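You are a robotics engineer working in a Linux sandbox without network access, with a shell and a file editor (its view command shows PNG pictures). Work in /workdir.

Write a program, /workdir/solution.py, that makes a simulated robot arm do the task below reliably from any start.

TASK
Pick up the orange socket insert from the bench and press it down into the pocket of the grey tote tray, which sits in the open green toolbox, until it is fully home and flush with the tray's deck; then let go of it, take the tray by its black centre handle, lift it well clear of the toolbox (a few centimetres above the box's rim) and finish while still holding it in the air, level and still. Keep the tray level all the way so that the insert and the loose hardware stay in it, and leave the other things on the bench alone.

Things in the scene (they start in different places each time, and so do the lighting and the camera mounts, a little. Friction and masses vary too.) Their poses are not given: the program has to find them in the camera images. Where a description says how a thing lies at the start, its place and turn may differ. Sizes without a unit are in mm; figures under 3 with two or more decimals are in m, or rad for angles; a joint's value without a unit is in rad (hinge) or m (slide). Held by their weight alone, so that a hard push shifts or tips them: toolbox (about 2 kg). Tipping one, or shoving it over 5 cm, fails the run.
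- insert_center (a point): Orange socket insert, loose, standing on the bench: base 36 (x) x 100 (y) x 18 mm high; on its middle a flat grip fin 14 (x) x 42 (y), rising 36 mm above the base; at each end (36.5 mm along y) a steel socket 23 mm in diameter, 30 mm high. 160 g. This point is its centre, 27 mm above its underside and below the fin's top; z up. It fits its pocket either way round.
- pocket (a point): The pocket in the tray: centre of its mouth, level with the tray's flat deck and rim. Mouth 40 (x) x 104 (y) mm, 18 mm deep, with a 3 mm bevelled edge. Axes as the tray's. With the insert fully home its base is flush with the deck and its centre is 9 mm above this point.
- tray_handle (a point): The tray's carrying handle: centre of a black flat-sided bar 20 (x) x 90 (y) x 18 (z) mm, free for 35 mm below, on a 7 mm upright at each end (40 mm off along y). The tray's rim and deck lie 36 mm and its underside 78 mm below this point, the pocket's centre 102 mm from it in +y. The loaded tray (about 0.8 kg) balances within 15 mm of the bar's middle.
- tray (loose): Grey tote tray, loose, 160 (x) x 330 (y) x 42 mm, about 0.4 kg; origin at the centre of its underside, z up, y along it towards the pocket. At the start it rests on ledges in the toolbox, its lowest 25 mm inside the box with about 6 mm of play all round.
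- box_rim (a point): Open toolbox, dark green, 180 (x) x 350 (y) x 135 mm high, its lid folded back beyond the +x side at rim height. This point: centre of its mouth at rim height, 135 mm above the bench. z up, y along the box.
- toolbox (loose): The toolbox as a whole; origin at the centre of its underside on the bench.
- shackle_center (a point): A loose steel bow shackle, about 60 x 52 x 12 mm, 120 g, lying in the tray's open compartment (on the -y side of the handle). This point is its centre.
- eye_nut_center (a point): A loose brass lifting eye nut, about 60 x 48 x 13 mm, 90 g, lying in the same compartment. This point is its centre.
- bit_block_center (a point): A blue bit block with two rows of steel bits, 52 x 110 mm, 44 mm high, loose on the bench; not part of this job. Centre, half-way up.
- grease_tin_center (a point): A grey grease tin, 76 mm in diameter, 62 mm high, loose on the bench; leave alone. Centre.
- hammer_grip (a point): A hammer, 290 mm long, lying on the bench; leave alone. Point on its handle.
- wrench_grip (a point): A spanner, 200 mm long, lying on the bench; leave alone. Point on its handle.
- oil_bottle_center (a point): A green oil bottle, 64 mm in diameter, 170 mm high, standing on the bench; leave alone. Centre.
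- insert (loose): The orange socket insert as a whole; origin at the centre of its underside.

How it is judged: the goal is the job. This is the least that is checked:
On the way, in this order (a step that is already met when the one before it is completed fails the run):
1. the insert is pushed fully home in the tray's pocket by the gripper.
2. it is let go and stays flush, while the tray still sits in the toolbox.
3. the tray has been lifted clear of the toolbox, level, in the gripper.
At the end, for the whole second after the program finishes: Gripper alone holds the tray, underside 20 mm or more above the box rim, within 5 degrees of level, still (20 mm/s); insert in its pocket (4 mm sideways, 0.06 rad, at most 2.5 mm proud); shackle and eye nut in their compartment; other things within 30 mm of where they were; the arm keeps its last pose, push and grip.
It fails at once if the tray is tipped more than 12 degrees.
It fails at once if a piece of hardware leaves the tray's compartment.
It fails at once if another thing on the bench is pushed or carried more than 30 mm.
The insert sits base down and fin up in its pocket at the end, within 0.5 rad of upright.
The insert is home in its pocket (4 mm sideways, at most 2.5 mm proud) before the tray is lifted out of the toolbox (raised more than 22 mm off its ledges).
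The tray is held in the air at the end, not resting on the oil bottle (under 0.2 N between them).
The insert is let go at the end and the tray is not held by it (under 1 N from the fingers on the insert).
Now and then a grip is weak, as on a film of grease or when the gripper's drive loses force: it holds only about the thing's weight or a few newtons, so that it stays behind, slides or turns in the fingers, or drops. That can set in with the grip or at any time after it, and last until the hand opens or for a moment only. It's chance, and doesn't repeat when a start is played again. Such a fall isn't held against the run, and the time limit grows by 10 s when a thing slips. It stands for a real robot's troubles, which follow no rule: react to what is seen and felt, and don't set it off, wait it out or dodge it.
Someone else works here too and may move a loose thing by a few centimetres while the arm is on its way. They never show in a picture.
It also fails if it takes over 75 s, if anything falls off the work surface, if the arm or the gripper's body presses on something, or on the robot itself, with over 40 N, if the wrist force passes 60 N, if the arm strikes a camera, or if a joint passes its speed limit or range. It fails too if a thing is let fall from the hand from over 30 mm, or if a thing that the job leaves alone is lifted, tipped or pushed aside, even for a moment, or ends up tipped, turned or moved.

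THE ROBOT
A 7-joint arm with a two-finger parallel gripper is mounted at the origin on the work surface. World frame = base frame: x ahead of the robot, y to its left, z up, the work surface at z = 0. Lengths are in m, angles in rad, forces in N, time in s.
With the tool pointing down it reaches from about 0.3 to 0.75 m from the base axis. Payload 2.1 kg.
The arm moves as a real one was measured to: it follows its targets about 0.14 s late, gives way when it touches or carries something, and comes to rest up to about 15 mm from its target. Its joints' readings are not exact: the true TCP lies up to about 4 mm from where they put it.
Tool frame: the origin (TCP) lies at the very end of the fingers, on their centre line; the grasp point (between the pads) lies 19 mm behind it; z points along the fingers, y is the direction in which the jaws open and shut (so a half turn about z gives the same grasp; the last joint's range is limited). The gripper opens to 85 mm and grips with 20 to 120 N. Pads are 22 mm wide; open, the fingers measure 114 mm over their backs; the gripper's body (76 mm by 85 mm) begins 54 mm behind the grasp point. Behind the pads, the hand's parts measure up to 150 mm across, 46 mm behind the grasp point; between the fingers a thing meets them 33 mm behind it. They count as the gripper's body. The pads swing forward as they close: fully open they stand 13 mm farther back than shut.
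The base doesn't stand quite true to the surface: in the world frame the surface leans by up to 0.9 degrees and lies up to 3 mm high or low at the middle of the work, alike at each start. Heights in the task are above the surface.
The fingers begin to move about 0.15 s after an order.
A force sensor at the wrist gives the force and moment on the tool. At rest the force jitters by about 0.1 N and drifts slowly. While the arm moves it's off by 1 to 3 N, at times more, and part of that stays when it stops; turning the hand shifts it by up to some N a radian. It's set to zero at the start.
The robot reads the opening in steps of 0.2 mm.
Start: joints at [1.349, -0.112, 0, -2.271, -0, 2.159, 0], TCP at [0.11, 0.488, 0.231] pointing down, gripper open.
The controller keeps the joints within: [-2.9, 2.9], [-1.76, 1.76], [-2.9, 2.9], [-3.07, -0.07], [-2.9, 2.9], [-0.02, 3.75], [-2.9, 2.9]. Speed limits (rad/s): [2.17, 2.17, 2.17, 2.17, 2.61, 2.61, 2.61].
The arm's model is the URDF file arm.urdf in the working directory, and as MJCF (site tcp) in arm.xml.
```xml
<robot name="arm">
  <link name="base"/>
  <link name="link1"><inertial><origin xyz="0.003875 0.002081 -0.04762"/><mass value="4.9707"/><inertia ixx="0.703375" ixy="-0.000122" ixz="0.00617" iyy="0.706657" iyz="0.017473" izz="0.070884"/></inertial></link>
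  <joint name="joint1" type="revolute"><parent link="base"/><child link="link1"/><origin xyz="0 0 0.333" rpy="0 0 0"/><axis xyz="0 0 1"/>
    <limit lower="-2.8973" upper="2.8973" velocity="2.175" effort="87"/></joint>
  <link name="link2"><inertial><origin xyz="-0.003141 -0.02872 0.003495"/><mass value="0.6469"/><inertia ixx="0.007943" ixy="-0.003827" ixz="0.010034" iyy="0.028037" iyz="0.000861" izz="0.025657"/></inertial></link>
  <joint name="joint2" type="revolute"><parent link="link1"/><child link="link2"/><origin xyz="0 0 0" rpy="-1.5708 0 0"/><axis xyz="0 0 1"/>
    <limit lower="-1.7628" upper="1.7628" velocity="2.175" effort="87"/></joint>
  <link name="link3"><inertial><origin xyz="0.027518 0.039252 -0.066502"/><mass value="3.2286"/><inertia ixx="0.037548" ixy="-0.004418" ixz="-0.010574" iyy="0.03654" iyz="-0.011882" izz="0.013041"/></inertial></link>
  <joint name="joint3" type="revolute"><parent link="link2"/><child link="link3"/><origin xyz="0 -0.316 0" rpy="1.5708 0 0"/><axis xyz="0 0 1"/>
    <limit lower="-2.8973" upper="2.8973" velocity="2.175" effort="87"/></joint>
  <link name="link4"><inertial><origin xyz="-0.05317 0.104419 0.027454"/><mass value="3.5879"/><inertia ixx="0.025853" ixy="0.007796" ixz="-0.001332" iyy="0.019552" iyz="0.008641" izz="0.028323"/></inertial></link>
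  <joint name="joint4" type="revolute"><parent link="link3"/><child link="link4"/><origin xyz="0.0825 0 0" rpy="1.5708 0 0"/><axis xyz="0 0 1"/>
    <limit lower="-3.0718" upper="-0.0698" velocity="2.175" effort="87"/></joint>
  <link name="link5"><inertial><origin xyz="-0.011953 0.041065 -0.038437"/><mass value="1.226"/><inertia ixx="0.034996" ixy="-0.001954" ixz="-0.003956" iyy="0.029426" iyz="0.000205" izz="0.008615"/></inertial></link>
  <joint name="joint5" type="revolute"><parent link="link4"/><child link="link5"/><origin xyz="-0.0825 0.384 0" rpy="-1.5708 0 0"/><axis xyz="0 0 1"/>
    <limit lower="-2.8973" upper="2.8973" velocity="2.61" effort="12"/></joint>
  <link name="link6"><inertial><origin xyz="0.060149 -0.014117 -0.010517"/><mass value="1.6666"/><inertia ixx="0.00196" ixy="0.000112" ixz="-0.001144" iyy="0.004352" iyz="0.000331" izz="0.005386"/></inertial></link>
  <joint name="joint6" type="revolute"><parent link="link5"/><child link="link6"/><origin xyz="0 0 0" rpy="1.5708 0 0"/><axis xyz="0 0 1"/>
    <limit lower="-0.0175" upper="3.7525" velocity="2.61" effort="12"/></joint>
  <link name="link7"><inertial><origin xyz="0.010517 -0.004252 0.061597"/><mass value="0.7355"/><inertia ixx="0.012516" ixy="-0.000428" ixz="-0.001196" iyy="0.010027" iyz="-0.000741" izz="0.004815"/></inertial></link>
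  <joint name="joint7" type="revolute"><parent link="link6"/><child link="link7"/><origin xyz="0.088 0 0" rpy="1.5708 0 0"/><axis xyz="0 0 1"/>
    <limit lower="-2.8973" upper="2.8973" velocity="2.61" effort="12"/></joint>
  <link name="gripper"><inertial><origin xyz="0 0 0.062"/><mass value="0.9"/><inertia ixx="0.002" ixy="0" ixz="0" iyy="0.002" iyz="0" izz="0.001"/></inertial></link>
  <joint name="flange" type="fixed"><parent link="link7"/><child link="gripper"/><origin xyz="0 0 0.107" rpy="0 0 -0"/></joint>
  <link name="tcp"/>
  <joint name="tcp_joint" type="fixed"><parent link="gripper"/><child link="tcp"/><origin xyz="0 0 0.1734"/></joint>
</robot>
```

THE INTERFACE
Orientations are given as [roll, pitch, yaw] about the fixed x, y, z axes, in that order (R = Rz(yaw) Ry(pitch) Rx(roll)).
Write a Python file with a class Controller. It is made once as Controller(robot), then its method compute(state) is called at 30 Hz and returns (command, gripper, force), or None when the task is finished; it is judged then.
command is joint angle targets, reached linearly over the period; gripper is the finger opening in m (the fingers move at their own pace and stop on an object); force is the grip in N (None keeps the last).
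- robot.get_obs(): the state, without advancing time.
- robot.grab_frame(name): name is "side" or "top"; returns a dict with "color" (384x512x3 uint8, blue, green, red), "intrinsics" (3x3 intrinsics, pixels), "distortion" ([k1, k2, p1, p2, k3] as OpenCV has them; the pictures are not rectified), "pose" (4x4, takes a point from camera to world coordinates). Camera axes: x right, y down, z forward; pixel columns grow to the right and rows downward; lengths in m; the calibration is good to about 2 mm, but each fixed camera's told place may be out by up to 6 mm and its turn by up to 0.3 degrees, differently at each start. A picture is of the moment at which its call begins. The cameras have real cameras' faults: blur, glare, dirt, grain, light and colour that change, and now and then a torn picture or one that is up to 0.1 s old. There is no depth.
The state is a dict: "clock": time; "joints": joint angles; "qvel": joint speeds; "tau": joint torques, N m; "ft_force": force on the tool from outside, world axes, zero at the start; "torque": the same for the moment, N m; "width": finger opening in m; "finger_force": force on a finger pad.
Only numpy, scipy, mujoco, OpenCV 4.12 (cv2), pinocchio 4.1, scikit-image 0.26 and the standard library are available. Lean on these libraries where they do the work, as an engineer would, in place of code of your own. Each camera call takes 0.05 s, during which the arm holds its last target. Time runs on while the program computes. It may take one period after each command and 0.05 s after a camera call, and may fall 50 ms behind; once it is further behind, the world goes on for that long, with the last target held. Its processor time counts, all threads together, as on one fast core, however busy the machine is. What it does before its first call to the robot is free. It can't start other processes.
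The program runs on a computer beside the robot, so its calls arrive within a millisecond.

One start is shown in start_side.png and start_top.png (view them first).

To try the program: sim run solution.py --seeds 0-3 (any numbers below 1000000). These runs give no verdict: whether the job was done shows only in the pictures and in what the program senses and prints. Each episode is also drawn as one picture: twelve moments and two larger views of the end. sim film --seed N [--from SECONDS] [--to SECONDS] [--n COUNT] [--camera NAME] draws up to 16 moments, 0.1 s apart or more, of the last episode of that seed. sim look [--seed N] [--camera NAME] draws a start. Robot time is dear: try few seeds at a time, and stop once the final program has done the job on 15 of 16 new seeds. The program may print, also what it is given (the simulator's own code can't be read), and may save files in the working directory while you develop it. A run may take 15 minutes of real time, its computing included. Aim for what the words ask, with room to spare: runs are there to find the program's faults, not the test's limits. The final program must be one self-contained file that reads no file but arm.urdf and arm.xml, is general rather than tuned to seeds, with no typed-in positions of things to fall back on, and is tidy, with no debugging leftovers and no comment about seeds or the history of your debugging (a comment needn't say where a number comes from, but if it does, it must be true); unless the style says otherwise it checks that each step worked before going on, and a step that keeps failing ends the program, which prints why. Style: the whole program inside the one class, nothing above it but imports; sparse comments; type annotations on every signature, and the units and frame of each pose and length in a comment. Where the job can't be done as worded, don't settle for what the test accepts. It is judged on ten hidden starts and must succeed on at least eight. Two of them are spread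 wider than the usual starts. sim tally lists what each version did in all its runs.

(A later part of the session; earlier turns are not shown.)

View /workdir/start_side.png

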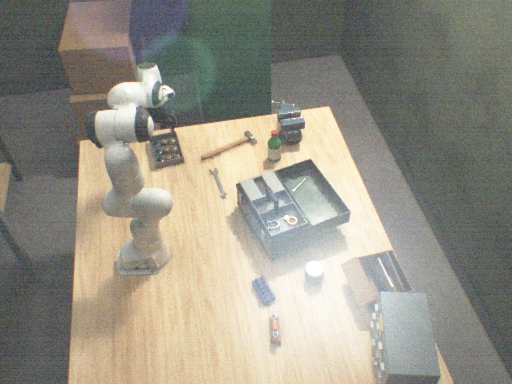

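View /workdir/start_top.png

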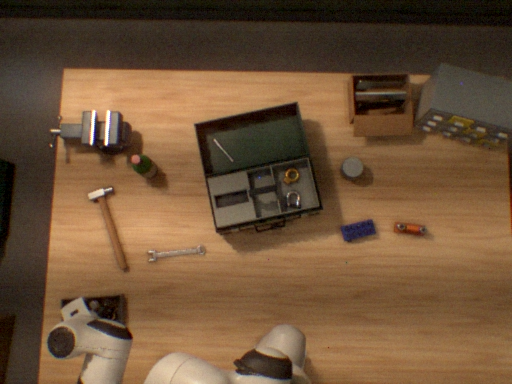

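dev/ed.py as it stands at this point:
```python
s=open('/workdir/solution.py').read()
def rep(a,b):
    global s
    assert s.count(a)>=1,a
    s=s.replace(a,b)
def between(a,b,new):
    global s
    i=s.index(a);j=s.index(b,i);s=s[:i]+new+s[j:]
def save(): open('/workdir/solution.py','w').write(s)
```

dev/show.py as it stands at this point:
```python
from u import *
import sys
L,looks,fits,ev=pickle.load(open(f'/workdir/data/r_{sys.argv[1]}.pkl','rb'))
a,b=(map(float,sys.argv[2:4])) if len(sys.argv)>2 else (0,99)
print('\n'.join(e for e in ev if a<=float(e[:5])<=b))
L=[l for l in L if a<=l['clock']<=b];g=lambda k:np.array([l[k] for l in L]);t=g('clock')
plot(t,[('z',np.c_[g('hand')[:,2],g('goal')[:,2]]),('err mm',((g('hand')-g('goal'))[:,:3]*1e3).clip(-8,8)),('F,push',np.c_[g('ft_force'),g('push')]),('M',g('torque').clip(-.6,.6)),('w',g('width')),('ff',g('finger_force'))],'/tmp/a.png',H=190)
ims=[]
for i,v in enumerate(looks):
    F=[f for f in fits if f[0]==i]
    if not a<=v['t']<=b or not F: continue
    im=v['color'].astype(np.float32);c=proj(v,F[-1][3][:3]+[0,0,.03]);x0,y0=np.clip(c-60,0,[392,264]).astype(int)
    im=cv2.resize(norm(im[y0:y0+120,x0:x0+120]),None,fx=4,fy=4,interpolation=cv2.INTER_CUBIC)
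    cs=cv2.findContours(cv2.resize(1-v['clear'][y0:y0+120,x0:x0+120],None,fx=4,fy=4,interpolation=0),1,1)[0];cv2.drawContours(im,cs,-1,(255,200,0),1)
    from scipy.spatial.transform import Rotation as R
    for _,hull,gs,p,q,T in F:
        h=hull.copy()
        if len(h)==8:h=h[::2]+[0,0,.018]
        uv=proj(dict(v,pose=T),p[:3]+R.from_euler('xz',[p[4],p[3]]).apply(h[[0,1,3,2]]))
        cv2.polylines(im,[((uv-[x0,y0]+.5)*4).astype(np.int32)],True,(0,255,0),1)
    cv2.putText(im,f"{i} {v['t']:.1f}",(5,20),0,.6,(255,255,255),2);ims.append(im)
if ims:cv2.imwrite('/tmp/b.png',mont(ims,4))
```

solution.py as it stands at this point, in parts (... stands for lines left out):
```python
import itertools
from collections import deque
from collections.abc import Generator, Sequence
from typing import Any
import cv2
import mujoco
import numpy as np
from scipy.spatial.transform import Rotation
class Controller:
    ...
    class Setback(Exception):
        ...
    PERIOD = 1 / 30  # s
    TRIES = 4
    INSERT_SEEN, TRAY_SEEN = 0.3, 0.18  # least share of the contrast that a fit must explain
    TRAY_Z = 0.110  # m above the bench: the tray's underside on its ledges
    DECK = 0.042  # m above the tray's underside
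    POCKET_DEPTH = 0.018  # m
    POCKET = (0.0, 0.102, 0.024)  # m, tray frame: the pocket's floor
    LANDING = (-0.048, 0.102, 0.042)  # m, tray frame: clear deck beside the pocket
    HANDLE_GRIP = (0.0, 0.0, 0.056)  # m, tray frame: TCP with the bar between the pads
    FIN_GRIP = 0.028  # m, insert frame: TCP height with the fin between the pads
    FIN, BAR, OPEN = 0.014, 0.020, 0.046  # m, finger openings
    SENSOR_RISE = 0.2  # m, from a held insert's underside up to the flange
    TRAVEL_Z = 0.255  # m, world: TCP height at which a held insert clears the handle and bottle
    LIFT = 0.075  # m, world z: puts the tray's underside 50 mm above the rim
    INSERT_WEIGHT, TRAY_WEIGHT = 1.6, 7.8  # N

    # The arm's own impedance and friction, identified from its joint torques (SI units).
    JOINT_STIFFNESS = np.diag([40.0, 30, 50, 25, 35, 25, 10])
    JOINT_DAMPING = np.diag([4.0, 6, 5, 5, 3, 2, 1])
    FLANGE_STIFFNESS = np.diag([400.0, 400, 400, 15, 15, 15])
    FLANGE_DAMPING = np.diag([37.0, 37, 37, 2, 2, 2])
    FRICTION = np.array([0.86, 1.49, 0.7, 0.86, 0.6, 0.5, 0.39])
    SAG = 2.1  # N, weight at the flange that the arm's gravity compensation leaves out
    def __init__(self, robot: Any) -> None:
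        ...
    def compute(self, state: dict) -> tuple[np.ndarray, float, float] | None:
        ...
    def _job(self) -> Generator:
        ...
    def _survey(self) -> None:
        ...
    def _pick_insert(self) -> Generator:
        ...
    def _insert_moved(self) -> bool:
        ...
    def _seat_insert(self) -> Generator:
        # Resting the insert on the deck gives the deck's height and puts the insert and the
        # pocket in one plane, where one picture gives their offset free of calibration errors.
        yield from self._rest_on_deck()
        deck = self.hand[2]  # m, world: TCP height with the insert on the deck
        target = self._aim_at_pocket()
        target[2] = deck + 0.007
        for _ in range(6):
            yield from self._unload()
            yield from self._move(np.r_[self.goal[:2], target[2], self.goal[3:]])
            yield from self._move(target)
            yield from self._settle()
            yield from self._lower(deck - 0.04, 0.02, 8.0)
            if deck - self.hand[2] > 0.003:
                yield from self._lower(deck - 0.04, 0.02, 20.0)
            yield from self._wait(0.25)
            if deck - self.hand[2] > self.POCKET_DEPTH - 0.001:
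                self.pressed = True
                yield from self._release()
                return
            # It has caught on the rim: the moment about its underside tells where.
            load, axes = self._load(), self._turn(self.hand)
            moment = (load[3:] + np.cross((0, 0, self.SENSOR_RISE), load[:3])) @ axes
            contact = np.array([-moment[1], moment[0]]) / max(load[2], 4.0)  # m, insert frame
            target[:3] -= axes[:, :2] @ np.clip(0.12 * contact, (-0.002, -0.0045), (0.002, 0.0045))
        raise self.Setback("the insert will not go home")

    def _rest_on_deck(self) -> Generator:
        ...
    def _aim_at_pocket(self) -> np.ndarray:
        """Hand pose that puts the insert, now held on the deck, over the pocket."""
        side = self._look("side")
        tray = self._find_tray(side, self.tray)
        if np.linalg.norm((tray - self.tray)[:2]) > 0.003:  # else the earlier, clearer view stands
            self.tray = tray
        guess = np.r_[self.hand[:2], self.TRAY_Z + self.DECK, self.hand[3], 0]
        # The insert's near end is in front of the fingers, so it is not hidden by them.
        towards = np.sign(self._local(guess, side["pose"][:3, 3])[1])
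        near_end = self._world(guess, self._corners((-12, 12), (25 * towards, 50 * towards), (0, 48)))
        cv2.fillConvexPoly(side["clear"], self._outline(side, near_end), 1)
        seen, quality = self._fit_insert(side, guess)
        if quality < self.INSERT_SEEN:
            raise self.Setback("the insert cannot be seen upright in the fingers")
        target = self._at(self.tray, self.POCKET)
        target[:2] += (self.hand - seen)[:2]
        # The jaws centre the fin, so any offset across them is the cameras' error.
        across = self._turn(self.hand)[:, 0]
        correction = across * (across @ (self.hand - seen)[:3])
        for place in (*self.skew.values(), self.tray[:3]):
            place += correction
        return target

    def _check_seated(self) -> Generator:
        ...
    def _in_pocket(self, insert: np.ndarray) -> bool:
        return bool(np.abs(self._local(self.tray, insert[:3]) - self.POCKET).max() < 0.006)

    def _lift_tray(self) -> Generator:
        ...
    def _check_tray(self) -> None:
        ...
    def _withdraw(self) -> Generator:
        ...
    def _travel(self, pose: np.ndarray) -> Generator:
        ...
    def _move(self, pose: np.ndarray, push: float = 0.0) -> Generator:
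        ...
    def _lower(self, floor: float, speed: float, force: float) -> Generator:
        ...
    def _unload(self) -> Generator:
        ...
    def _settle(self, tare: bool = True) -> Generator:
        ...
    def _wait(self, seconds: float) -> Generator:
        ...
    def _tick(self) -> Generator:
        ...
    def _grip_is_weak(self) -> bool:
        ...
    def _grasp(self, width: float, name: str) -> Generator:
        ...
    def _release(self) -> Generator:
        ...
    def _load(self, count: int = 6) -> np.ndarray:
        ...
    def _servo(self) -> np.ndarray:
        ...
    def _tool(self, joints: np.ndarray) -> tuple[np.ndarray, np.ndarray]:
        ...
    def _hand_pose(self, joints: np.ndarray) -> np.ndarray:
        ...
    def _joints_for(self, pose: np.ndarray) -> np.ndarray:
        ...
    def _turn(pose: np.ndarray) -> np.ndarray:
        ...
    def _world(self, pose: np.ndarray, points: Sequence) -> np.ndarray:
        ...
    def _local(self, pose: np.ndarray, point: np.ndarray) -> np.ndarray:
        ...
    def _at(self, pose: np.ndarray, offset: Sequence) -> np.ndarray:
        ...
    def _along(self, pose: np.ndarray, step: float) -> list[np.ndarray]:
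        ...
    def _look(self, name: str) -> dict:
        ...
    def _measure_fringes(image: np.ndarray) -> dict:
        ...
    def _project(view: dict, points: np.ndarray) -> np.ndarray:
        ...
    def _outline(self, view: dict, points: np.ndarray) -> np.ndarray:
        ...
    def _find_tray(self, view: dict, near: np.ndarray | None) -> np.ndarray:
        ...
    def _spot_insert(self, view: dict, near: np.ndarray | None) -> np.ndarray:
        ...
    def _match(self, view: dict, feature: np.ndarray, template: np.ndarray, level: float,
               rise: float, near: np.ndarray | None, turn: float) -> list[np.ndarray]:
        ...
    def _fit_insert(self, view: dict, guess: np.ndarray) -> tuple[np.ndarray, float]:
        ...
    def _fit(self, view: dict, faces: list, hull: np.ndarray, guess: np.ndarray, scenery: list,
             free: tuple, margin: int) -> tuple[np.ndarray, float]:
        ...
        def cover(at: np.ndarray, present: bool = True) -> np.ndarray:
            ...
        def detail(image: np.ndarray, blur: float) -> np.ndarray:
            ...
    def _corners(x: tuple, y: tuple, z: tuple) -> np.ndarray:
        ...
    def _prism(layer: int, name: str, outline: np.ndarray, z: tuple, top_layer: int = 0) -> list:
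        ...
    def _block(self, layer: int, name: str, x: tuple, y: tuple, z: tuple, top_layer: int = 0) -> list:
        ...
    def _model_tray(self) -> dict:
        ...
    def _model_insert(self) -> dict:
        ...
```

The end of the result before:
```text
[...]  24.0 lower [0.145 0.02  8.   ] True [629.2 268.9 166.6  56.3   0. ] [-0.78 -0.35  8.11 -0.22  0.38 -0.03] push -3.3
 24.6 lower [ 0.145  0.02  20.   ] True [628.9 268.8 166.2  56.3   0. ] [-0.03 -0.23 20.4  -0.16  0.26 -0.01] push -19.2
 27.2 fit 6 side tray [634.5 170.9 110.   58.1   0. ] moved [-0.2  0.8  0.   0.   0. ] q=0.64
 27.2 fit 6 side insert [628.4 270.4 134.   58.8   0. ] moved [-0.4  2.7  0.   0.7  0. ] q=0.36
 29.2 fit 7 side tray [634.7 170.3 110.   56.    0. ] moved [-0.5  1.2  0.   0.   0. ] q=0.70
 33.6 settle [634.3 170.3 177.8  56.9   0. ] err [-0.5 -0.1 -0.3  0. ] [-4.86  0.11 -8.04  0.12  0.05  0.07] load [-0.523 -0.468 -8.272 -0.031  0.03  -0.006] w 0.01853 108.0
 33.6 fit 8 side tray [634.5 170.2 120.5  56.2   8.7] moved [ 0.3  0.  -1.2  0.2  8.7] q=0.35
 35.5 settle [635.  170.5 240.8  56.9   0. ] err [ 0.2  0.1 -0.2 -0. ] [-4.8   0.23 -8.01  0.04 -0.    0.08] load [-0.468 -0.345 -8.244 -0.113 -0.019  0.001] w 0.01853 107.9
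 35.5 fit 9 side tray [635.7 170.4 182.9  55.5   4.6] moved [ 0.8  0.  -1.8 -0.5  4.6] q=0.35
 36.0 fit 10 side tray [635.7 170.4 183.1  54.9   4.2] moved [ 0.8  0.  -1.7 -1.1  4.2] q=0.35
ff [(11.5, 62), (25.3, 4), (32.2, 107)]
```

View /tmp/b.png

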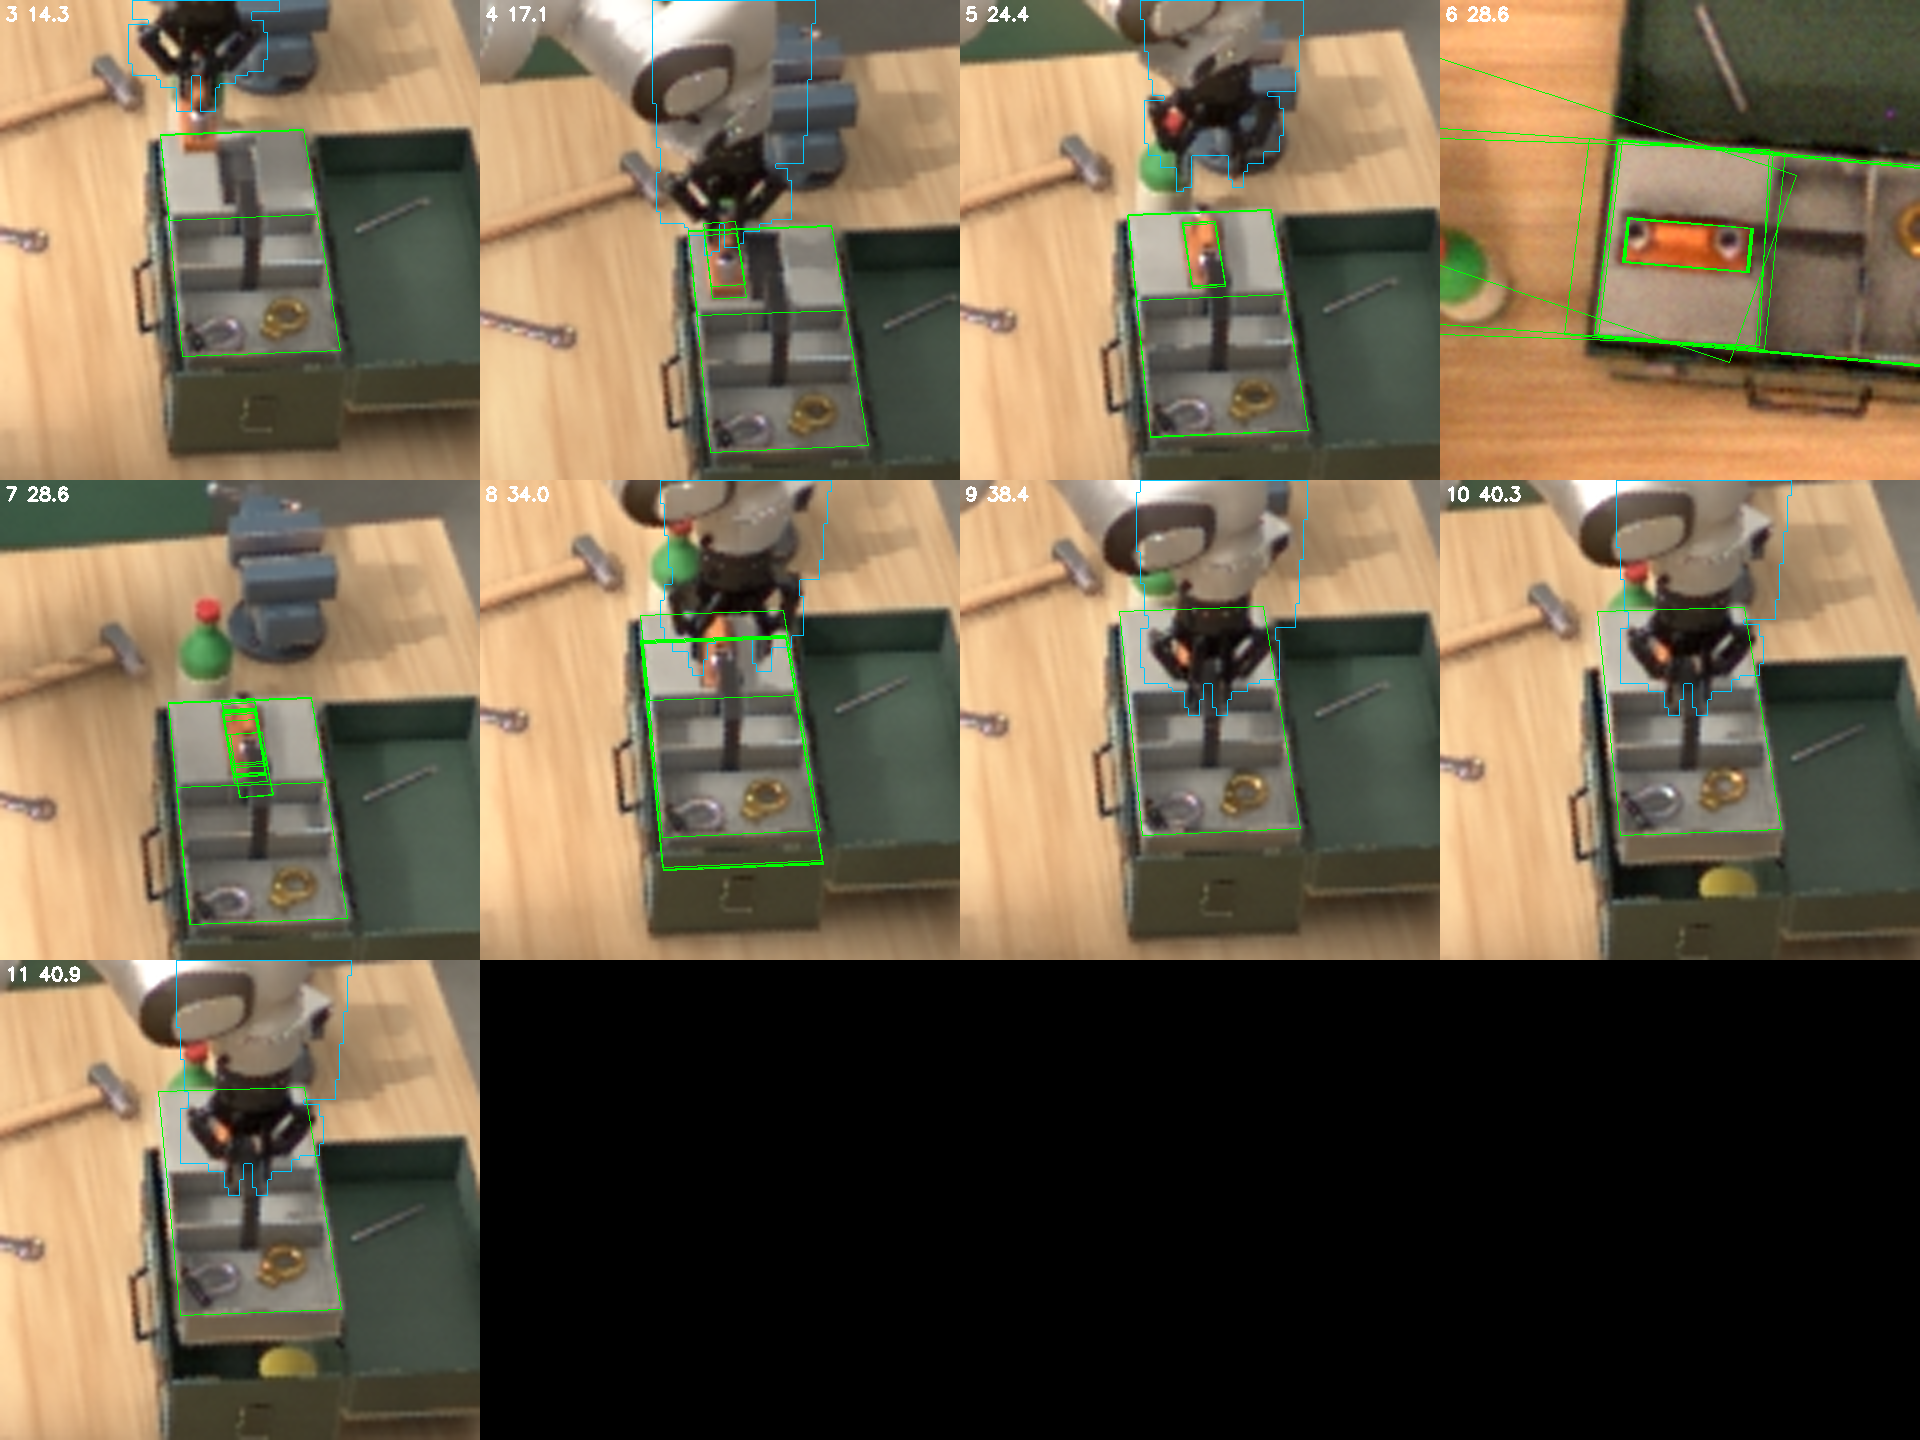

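```bash
cd /workdir/dev; python - <<'E'
from ed import *
rep('''        target[:2] += (self.hand - seen)[:2]
''','''        target[:2] += (self.hand - seen)[:2] - towards * self.HELD_BIAS * self._turn(guess)[:2, 1]
''')
rep("    SENSOR_RISE","    HELD_BIAS = 0.002  # m, insert frame: the half-hidden insert is fitted this far too distant\n    SENSOR_RISE")
rep('''        return bool(np.abs(self._local(self.tray, insert[:3]) - self.POCKET).max() < 0.006)
''','''        x, y, z = self._local(self.tray, insert[:3]) - self.POCKET  # m, tray frame
        return bool(abs(x) < 0.005 and -0.008 < y < 0.005 and abs(z) < 0.003)  # one standing proud looks further off
''')
save()
E
cat > inj.py <<'E'

_Logged = Controller
class Controller(_Logged):
    t0 = None
    def compute(s, st):
        k = KIND
        if s.t0 is None and s.held:
            z, y = s.hand[2], s.hand[1]
            if (k == 'rise' and s.held == s.FIN and z > .11) or (k == 'over' and s.held == s.FIN and z > .24 and y > s.tray[1] - .03) \
               or (k == 'deck' and s.held == s.FIN and .2 < z < .235 and y > s.tray[1]) or (k == 'edge' and s.held == s.FIN and z > .25) or (k in ('tray', 'ff') and s.held == s.BAR and z > .215):
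                s.t0 = st['clock']; print('inject', k, round(s.t0, 1))
        on = s.t0 is not None and st['clock'] < s.t0 + .3
        if on and k == 'ff': st = dict(st, finger_force=8.)
        r = super().compute(st)
        if on and r and k != 'ff': r = (r[0], .023 if k == 'tray' else .017, r[2])
        return r
E
cat > inj.sh <<'E'
#!/bin/bash
cd /workdir; (cat solution.py dev/wrap.py; echo "KIND='$1'"; cat dev/inj.py) > dev/injected.py; sim run dev/injected.py --seeds $2
E
chmod +x inj.sh; ./inj.sh rise 10; ./inj.sh over 11; ./inj.sh tray 12; ./inj.sh ff 13; ./inj.sh deck 14
```

```text
seed 10: stopped at 41.77 s: joint 4 passed its speed limit (41.77 s, 5.45 s of it while the program computed)
  peaks (forces smoothed over 0.04 s; joint_speed as a share of its limit): {'wrist_N': 57.69, 'joint_speed': 1.1}
  printed:
    Trying again at 11.8 s: the load slipped out of the fingers.
    inject rise 28.7
    Trying again at 29.2 s: the load slipped out of the fingers.
seed 10 drawn, picture: /workdir/pics/film_32_10.png
1 run
seed 11: ran (57.18 s, 11.48 s of it while the program computed)
  peaks (forces smoothed over 0.04 s; joint_speed as a share of its limit): {'wrist_N': 7.21, 'joint_speed': 0.64}
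  printed:
    inject over 13.4
    Trying again at 13.9 s: the load slipped out of the fingers.
    Trying again at 27.0 s: the fingers met something on the way down to the fin.
    Trying again at 41.4 s: the fingers met something on the way down to the fin.
    Giving up: could not seat the insert in 4 tries: the fingers met something on the way down to the fin.
    log 90d7d4
seed 11 drawn, picture: /workdir/pics/film_33_11.png
1 run
seed 12: ran (48.45 s, 3.93 s of it while the program computed)
  peaks (forces smoothed over 0.04 s; joint_speed as a share of its limit): {'wrist_N': 22.62, 'joint_speed': 0.6}
  printed:
    inject tray 32.6
    Trying again at 32.8 s: the grip on the handle has gone weak.
    Done: the insert is home and the tray is held level above the toolbox.
    log 7bd430
seed 12 drawn, picture: /workdir/pics/film_34_12.png
1 run
seed 13: ran (49.86 s, 4.26 s of it while the program computed)
  peaks (forces smoothed over 0.04 s; joint_speed as a share of its limit): {'wrist_N': 21.89, 'joint_speed': 0.57}; upsets: ['insert was moved 32 mm at 4.5 s']
  printed:
    inject ff 33.8
    Trying again at 33.8 s: the grip on the handle has gone weak.
    Done: the insert is home and the tray is held level above the toolbox.
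    log ce686e
seed 13 drawn, picture: /workdir/pics/film_35_13.png
1 run
seed 14: ran (53.26 s, 6.66 s of it while the program computed)
  peaks (forces smoothed over 0.04 s; joint_speed as a share of its limit): {'wrist_N': 19.76, 'joint_speed': 0.63}
  printed:
    inject deck 16.1
    Trying again at 16.7 s: the load slipped out of the fingers.
    Done: the insert is home and the tray is held level above the toolbox.
    log f85e3f
seed 14 drawn, picture: /workdir/pics/film_36_14.png
1 run
```

```bash
cd /workdir; sim film --seed 10 --from 10 --to 13 --n 12; sim film --seed 10 --from 33 --to 41.8 --n 16; cd dev; python show.py 90d7d4 17 30 | cut -c1-170 | tail -30
```

View /workdir/pics/film_32_10.png

View /tmp/b.png

```text
picture: /workdir/pics/part_0_10.png
picture: /workdir/pics/part_1_10.png
 17.7 fit 3 top insert [ 619.4  231.8  134.  -286.5    0. ] moved [-2.8 -2.   0.   4.3  0. ] q=0.40
 17.7 fit 3 top insert [ 619.2  231.9  134.  -287.1    0. ] moved [-4.4 -6.7  0.   3.6  0. ] q=0.40
 17.7 fit 4 side insert [ 616.9  234.1  134.  -270.3    0. ] moved [ 0.7 12.   0.  15.7  0. ] q=0.44
 17.7 fit 4 side insert [ 619.   233.9  134.  -283.1    0. ] moved [1.3 6.9 0.  3.  0. ] q=0.42
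 17.7 fit 4 side insert [ 618.8  233.7  134.  -282.2    0. ] moved [-0.3  2.   0.   3.9  0. ] q=0.41
 17.7 fit 4 side insert [ 618.7  233.7  134.  -281.9    0. ] moved [-1.8 -2.9  0.   4.2  0. ] q=0.41
 17.7 fit 4 side insert [ 618.8  234.8  134.  -281.     0. ] moved [-3.1 -6.5  0.   5.1  0. ] q=0.42
 17.7 fit 3 top insert [ 614.4  230.2  152.  -286.7    0. ] moved [ 0.8 13.   0.   4.1  0. ] q=0.45
 17.7 fit 3 top insert [ 614.3  229.8  152.  -285.5    0. ] moved [-0.7  7.8  0.   5.3  0. ] q=0.44
 17.7 fit 3 top insert [ 614.4  229.8  152.  -286.6    0. ] moved [-2.1  3.1  0.   4.2  0. ] q=0.44
 17.7 fit 3 top insert [ 614.4  230.1  152.  -286.6    0. ] moved [-3.5 -1.4  0.   4.2  0. ] q=0.45
 17.7 fit 3 top insert [ 614.5  230.6  152.  -290.5    0. ] moved [-4.9 -5.7  0.   0.2  0. ] q=0.44
 17.7 fit 4 side insert [ 612.   215.6  152.  -291.7    0. ] moved [ 0.4 -5.   0.  -5.   0. ] q=0.44
 17.7 fit 4 side insert [ 613.3  220.1  152.  -277.1    0. ] moved [ 0.3 -5.2  0.   9.6  0. ] q=0.43
 17.7 fit 4 side insert [ 614.6  228.5  152.  -258.5    0. ] moved [ 0.2 -1.7  0.  28.2  0. ] q=0.39
 17.7 fit 4 side insert [ 614.5  228.7  152.  -259.7    0. ] moved [-1.3 -6.3  0.  27.   0. ] q=0.39
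 17.7 fit 4 side insert [ 614.5  228.1  152.  -261.8    0. ] moved [ -2.8 -11.6   0.   24.9   0. ] q=0.39
 24.7 settle [ 618.5  231.8  239.2 2861.5    0. ] err [ 0.4 -0.7  0.2 -0.3] [-0.24  0.07  0.06  0.    0.01  0.  ] load [0. 0. 0. 0. 0. 0.] w 0.045998000000000004 0.0
 24.7 fit 5 side insert [ 615.9  232.4  134.  -291.7    0. ] moved [  1.7   8.    0.  -21.4   0. ] q=0.41
 24.7 fit 5 side insert [ 615.9  232.4  134.  -292.3    0. ] moved [  0.3   3.1   0.  -21.9   0. ] q=0.41
 24.7 fit 5 side insert [ 616.4  233.8  134.  -281.5    0. ] moved [ -0.5  -0.3   0.  -11.2   0. ] q=0.42
 24.7 fit 5 side insert [ 616.4  233.8  134.  -281.9    0. ] moved [ -1.8  -5.1   0.  -11.5   0. ] q=0.42
 24.7 fit 5 side insert [ 616.4  233.8  134.  -281.3    0. ] moved [ -3.2 -10.    0.  -10.9   0. ] q=0.42
 24.7 fit 5 side insert [642.1 257.1 134.   49.5   0. ] moved [   5.7    6.9    0.  -100.2    0. ] q=0.29
 24.7 fit 5 side insert [642.8 260.  134.   35.2   0. ] moved [   7.1    4.9    0.  -114.4    0. ] q=0.31
 24.7 fit 5 side insert [643.4 262.5 134.   32.    0. ] moved [   8.5    2.5    0.  -117.7    0. ] q=0.33
 24.7 fit 5 side insert [644.  266.1 134.   22.1   0. ] moved [   9.8    1.1    0.  -127.5    0. ] q=0.33
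 24.7 fit 5 side insert [643.2 264.9 134.   38.9   0. ] moved [   9.8   -5.1    0.  -110.7    0. ] q=0.33
 26.1 settle [ 618.4  232.1  202.1 2861.9    0. ] err [ 0.3 -0.4  0.1  0.1] [-0.18  0.12  0.28  0.01  0.    0.  ] load [0. 0. 0. 0. 0. 0.] w 0.045998000000000004 0.0
 27.0 lower [0.162 0.04  4.   ] True [ 618.4  232.2  168.6 2862.1    0. ] [-2.4  -0.85  5.37 -0.26  0.51 -0.03] push 0.0
Traceback (most recent call last):
  File "/workdir/dev/show.py", line 7, in <module>
    plot(t,[('z',np.c_[g('hand')[:,2],g('goal')[:,2]]),('err mm',((g('hand')-g('goal'))[:,:3]*1e3).clip(-8,8)),('F,push',np.c_[g('ft_force'),g('push')]),('M',g('torque').clip(-.6,.6)),('w',g('width')),('ff',g('finger_force'))],'/tmp/a.png',H=190)
    ~~~~^^^^^^^^^^^^^^^^^^^^^^^^^^^^^^^^^^^^^^^^^^^^^^^^^^^^^^^^^^^^^^^^^^^^^^^^^^^^^^^^^^^^^^^^^^^^^^^^^^^^^^^^^^^^^^^^^^^^^^^^^^^^^^^^^^^^^^^^^^^^^^^^^^^^^^^^^^^^^^^^^^^^^^^^^^^^^^^^^^^^^^^^^^^^^^^^^^^^^^^^^^^^^^^^^^^^^^^^^^^^^^^^^^^^^^^^^^^^^^
  File "/workdir/dev/u.py", line 26, in plot
    cv2.line(im,(60,int(fy(0))),(W,int(fy(0))),(180,)*3)
    ~~~~~~~~^^^^^^^^^^^^^^^^^^^^^^^^^^^^^^^^^^^^^^^^^^^^
cv2.error: OpenCV(4.12.0) :-1: error: (-5:Bad argument) in function 'line'
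> Overload resolution failed:
>  - Can't parse 'pt1'. Sequence item with index 1 has a wrong type
>  - Can't parse 'pt1'. Sequence item with index 1 has a wrong type
```

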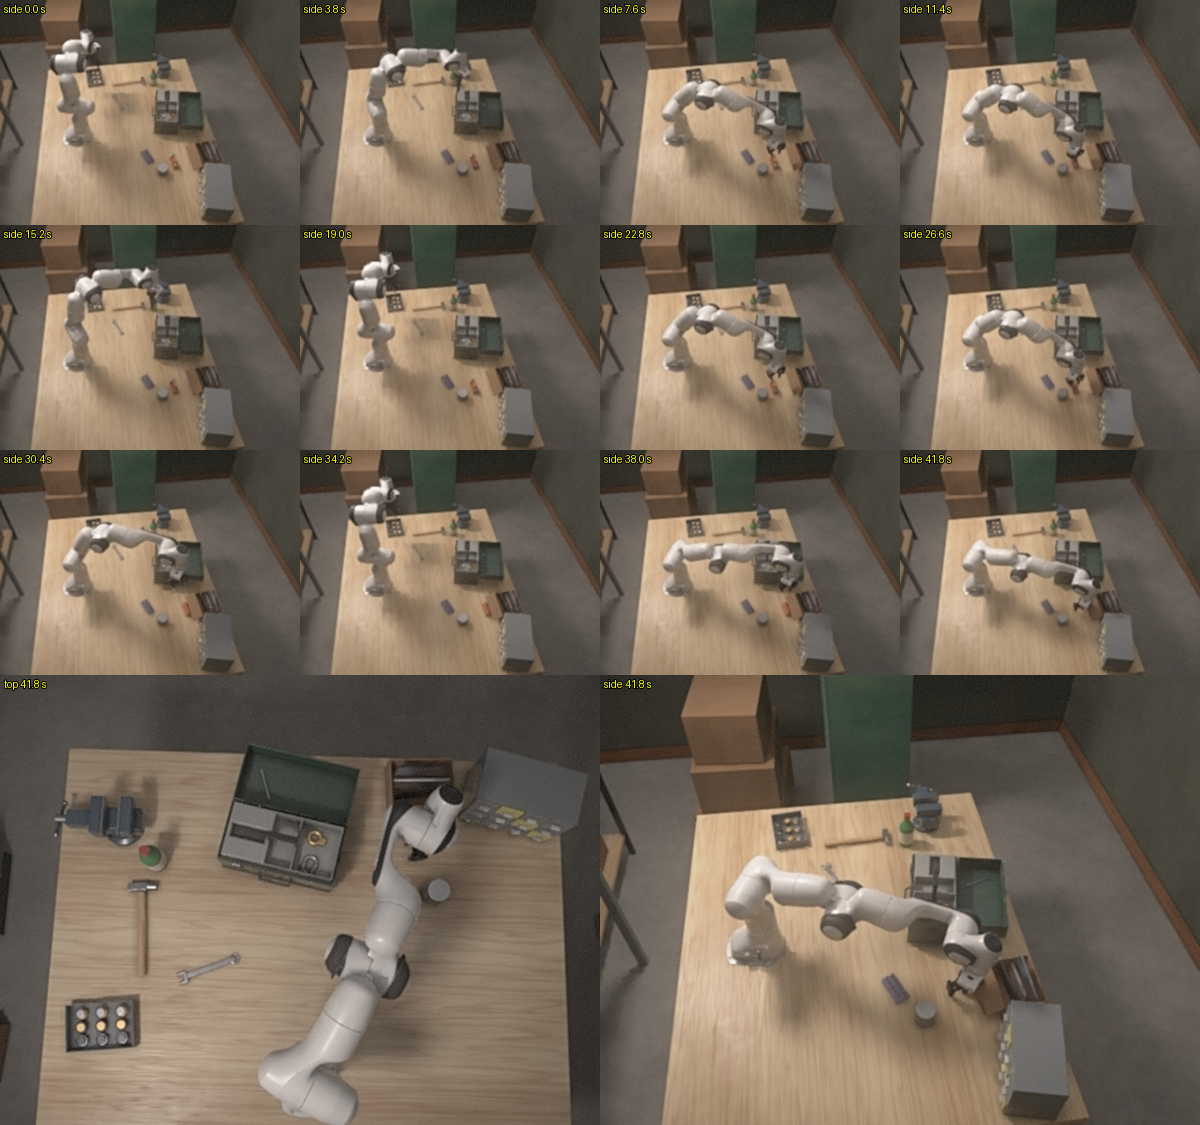

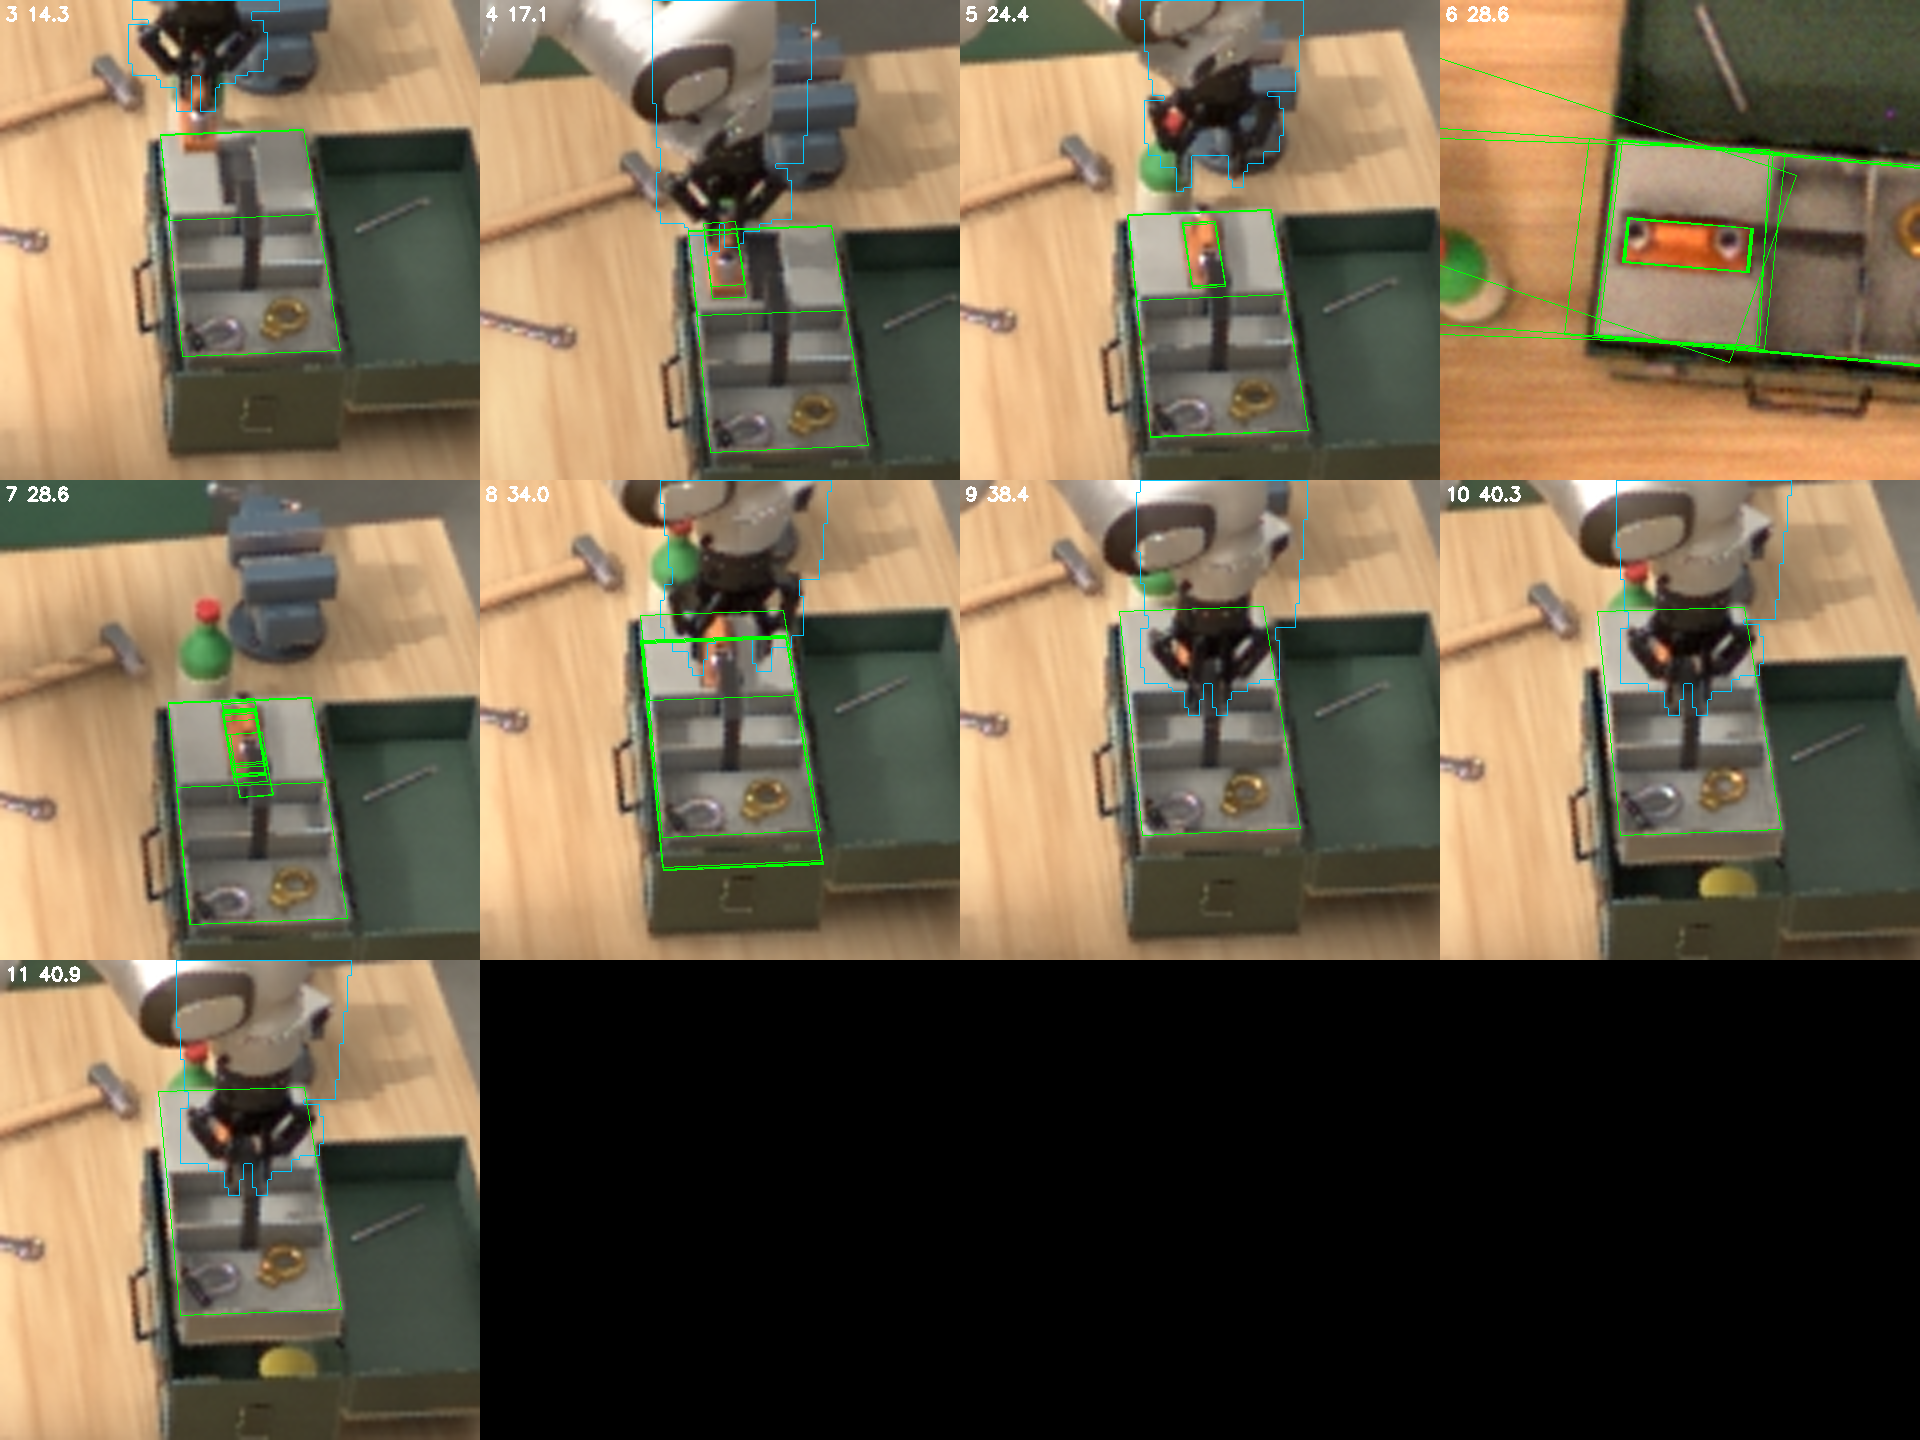

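```bash
cd /workdir/dev; sed -i 's/int(fy(0))/int(np.clip(fy(0),-9,999))/g' u.py; python show.py 90d7d4 17 30 >/dev/null; python -c "
import cv2
print(cv2.imread('../pics/part_0_10.png').shape)"
```

View /workdir/pics/part_0_10.png

View /tmp/b.png

```text
(675, 1200, 3)
```

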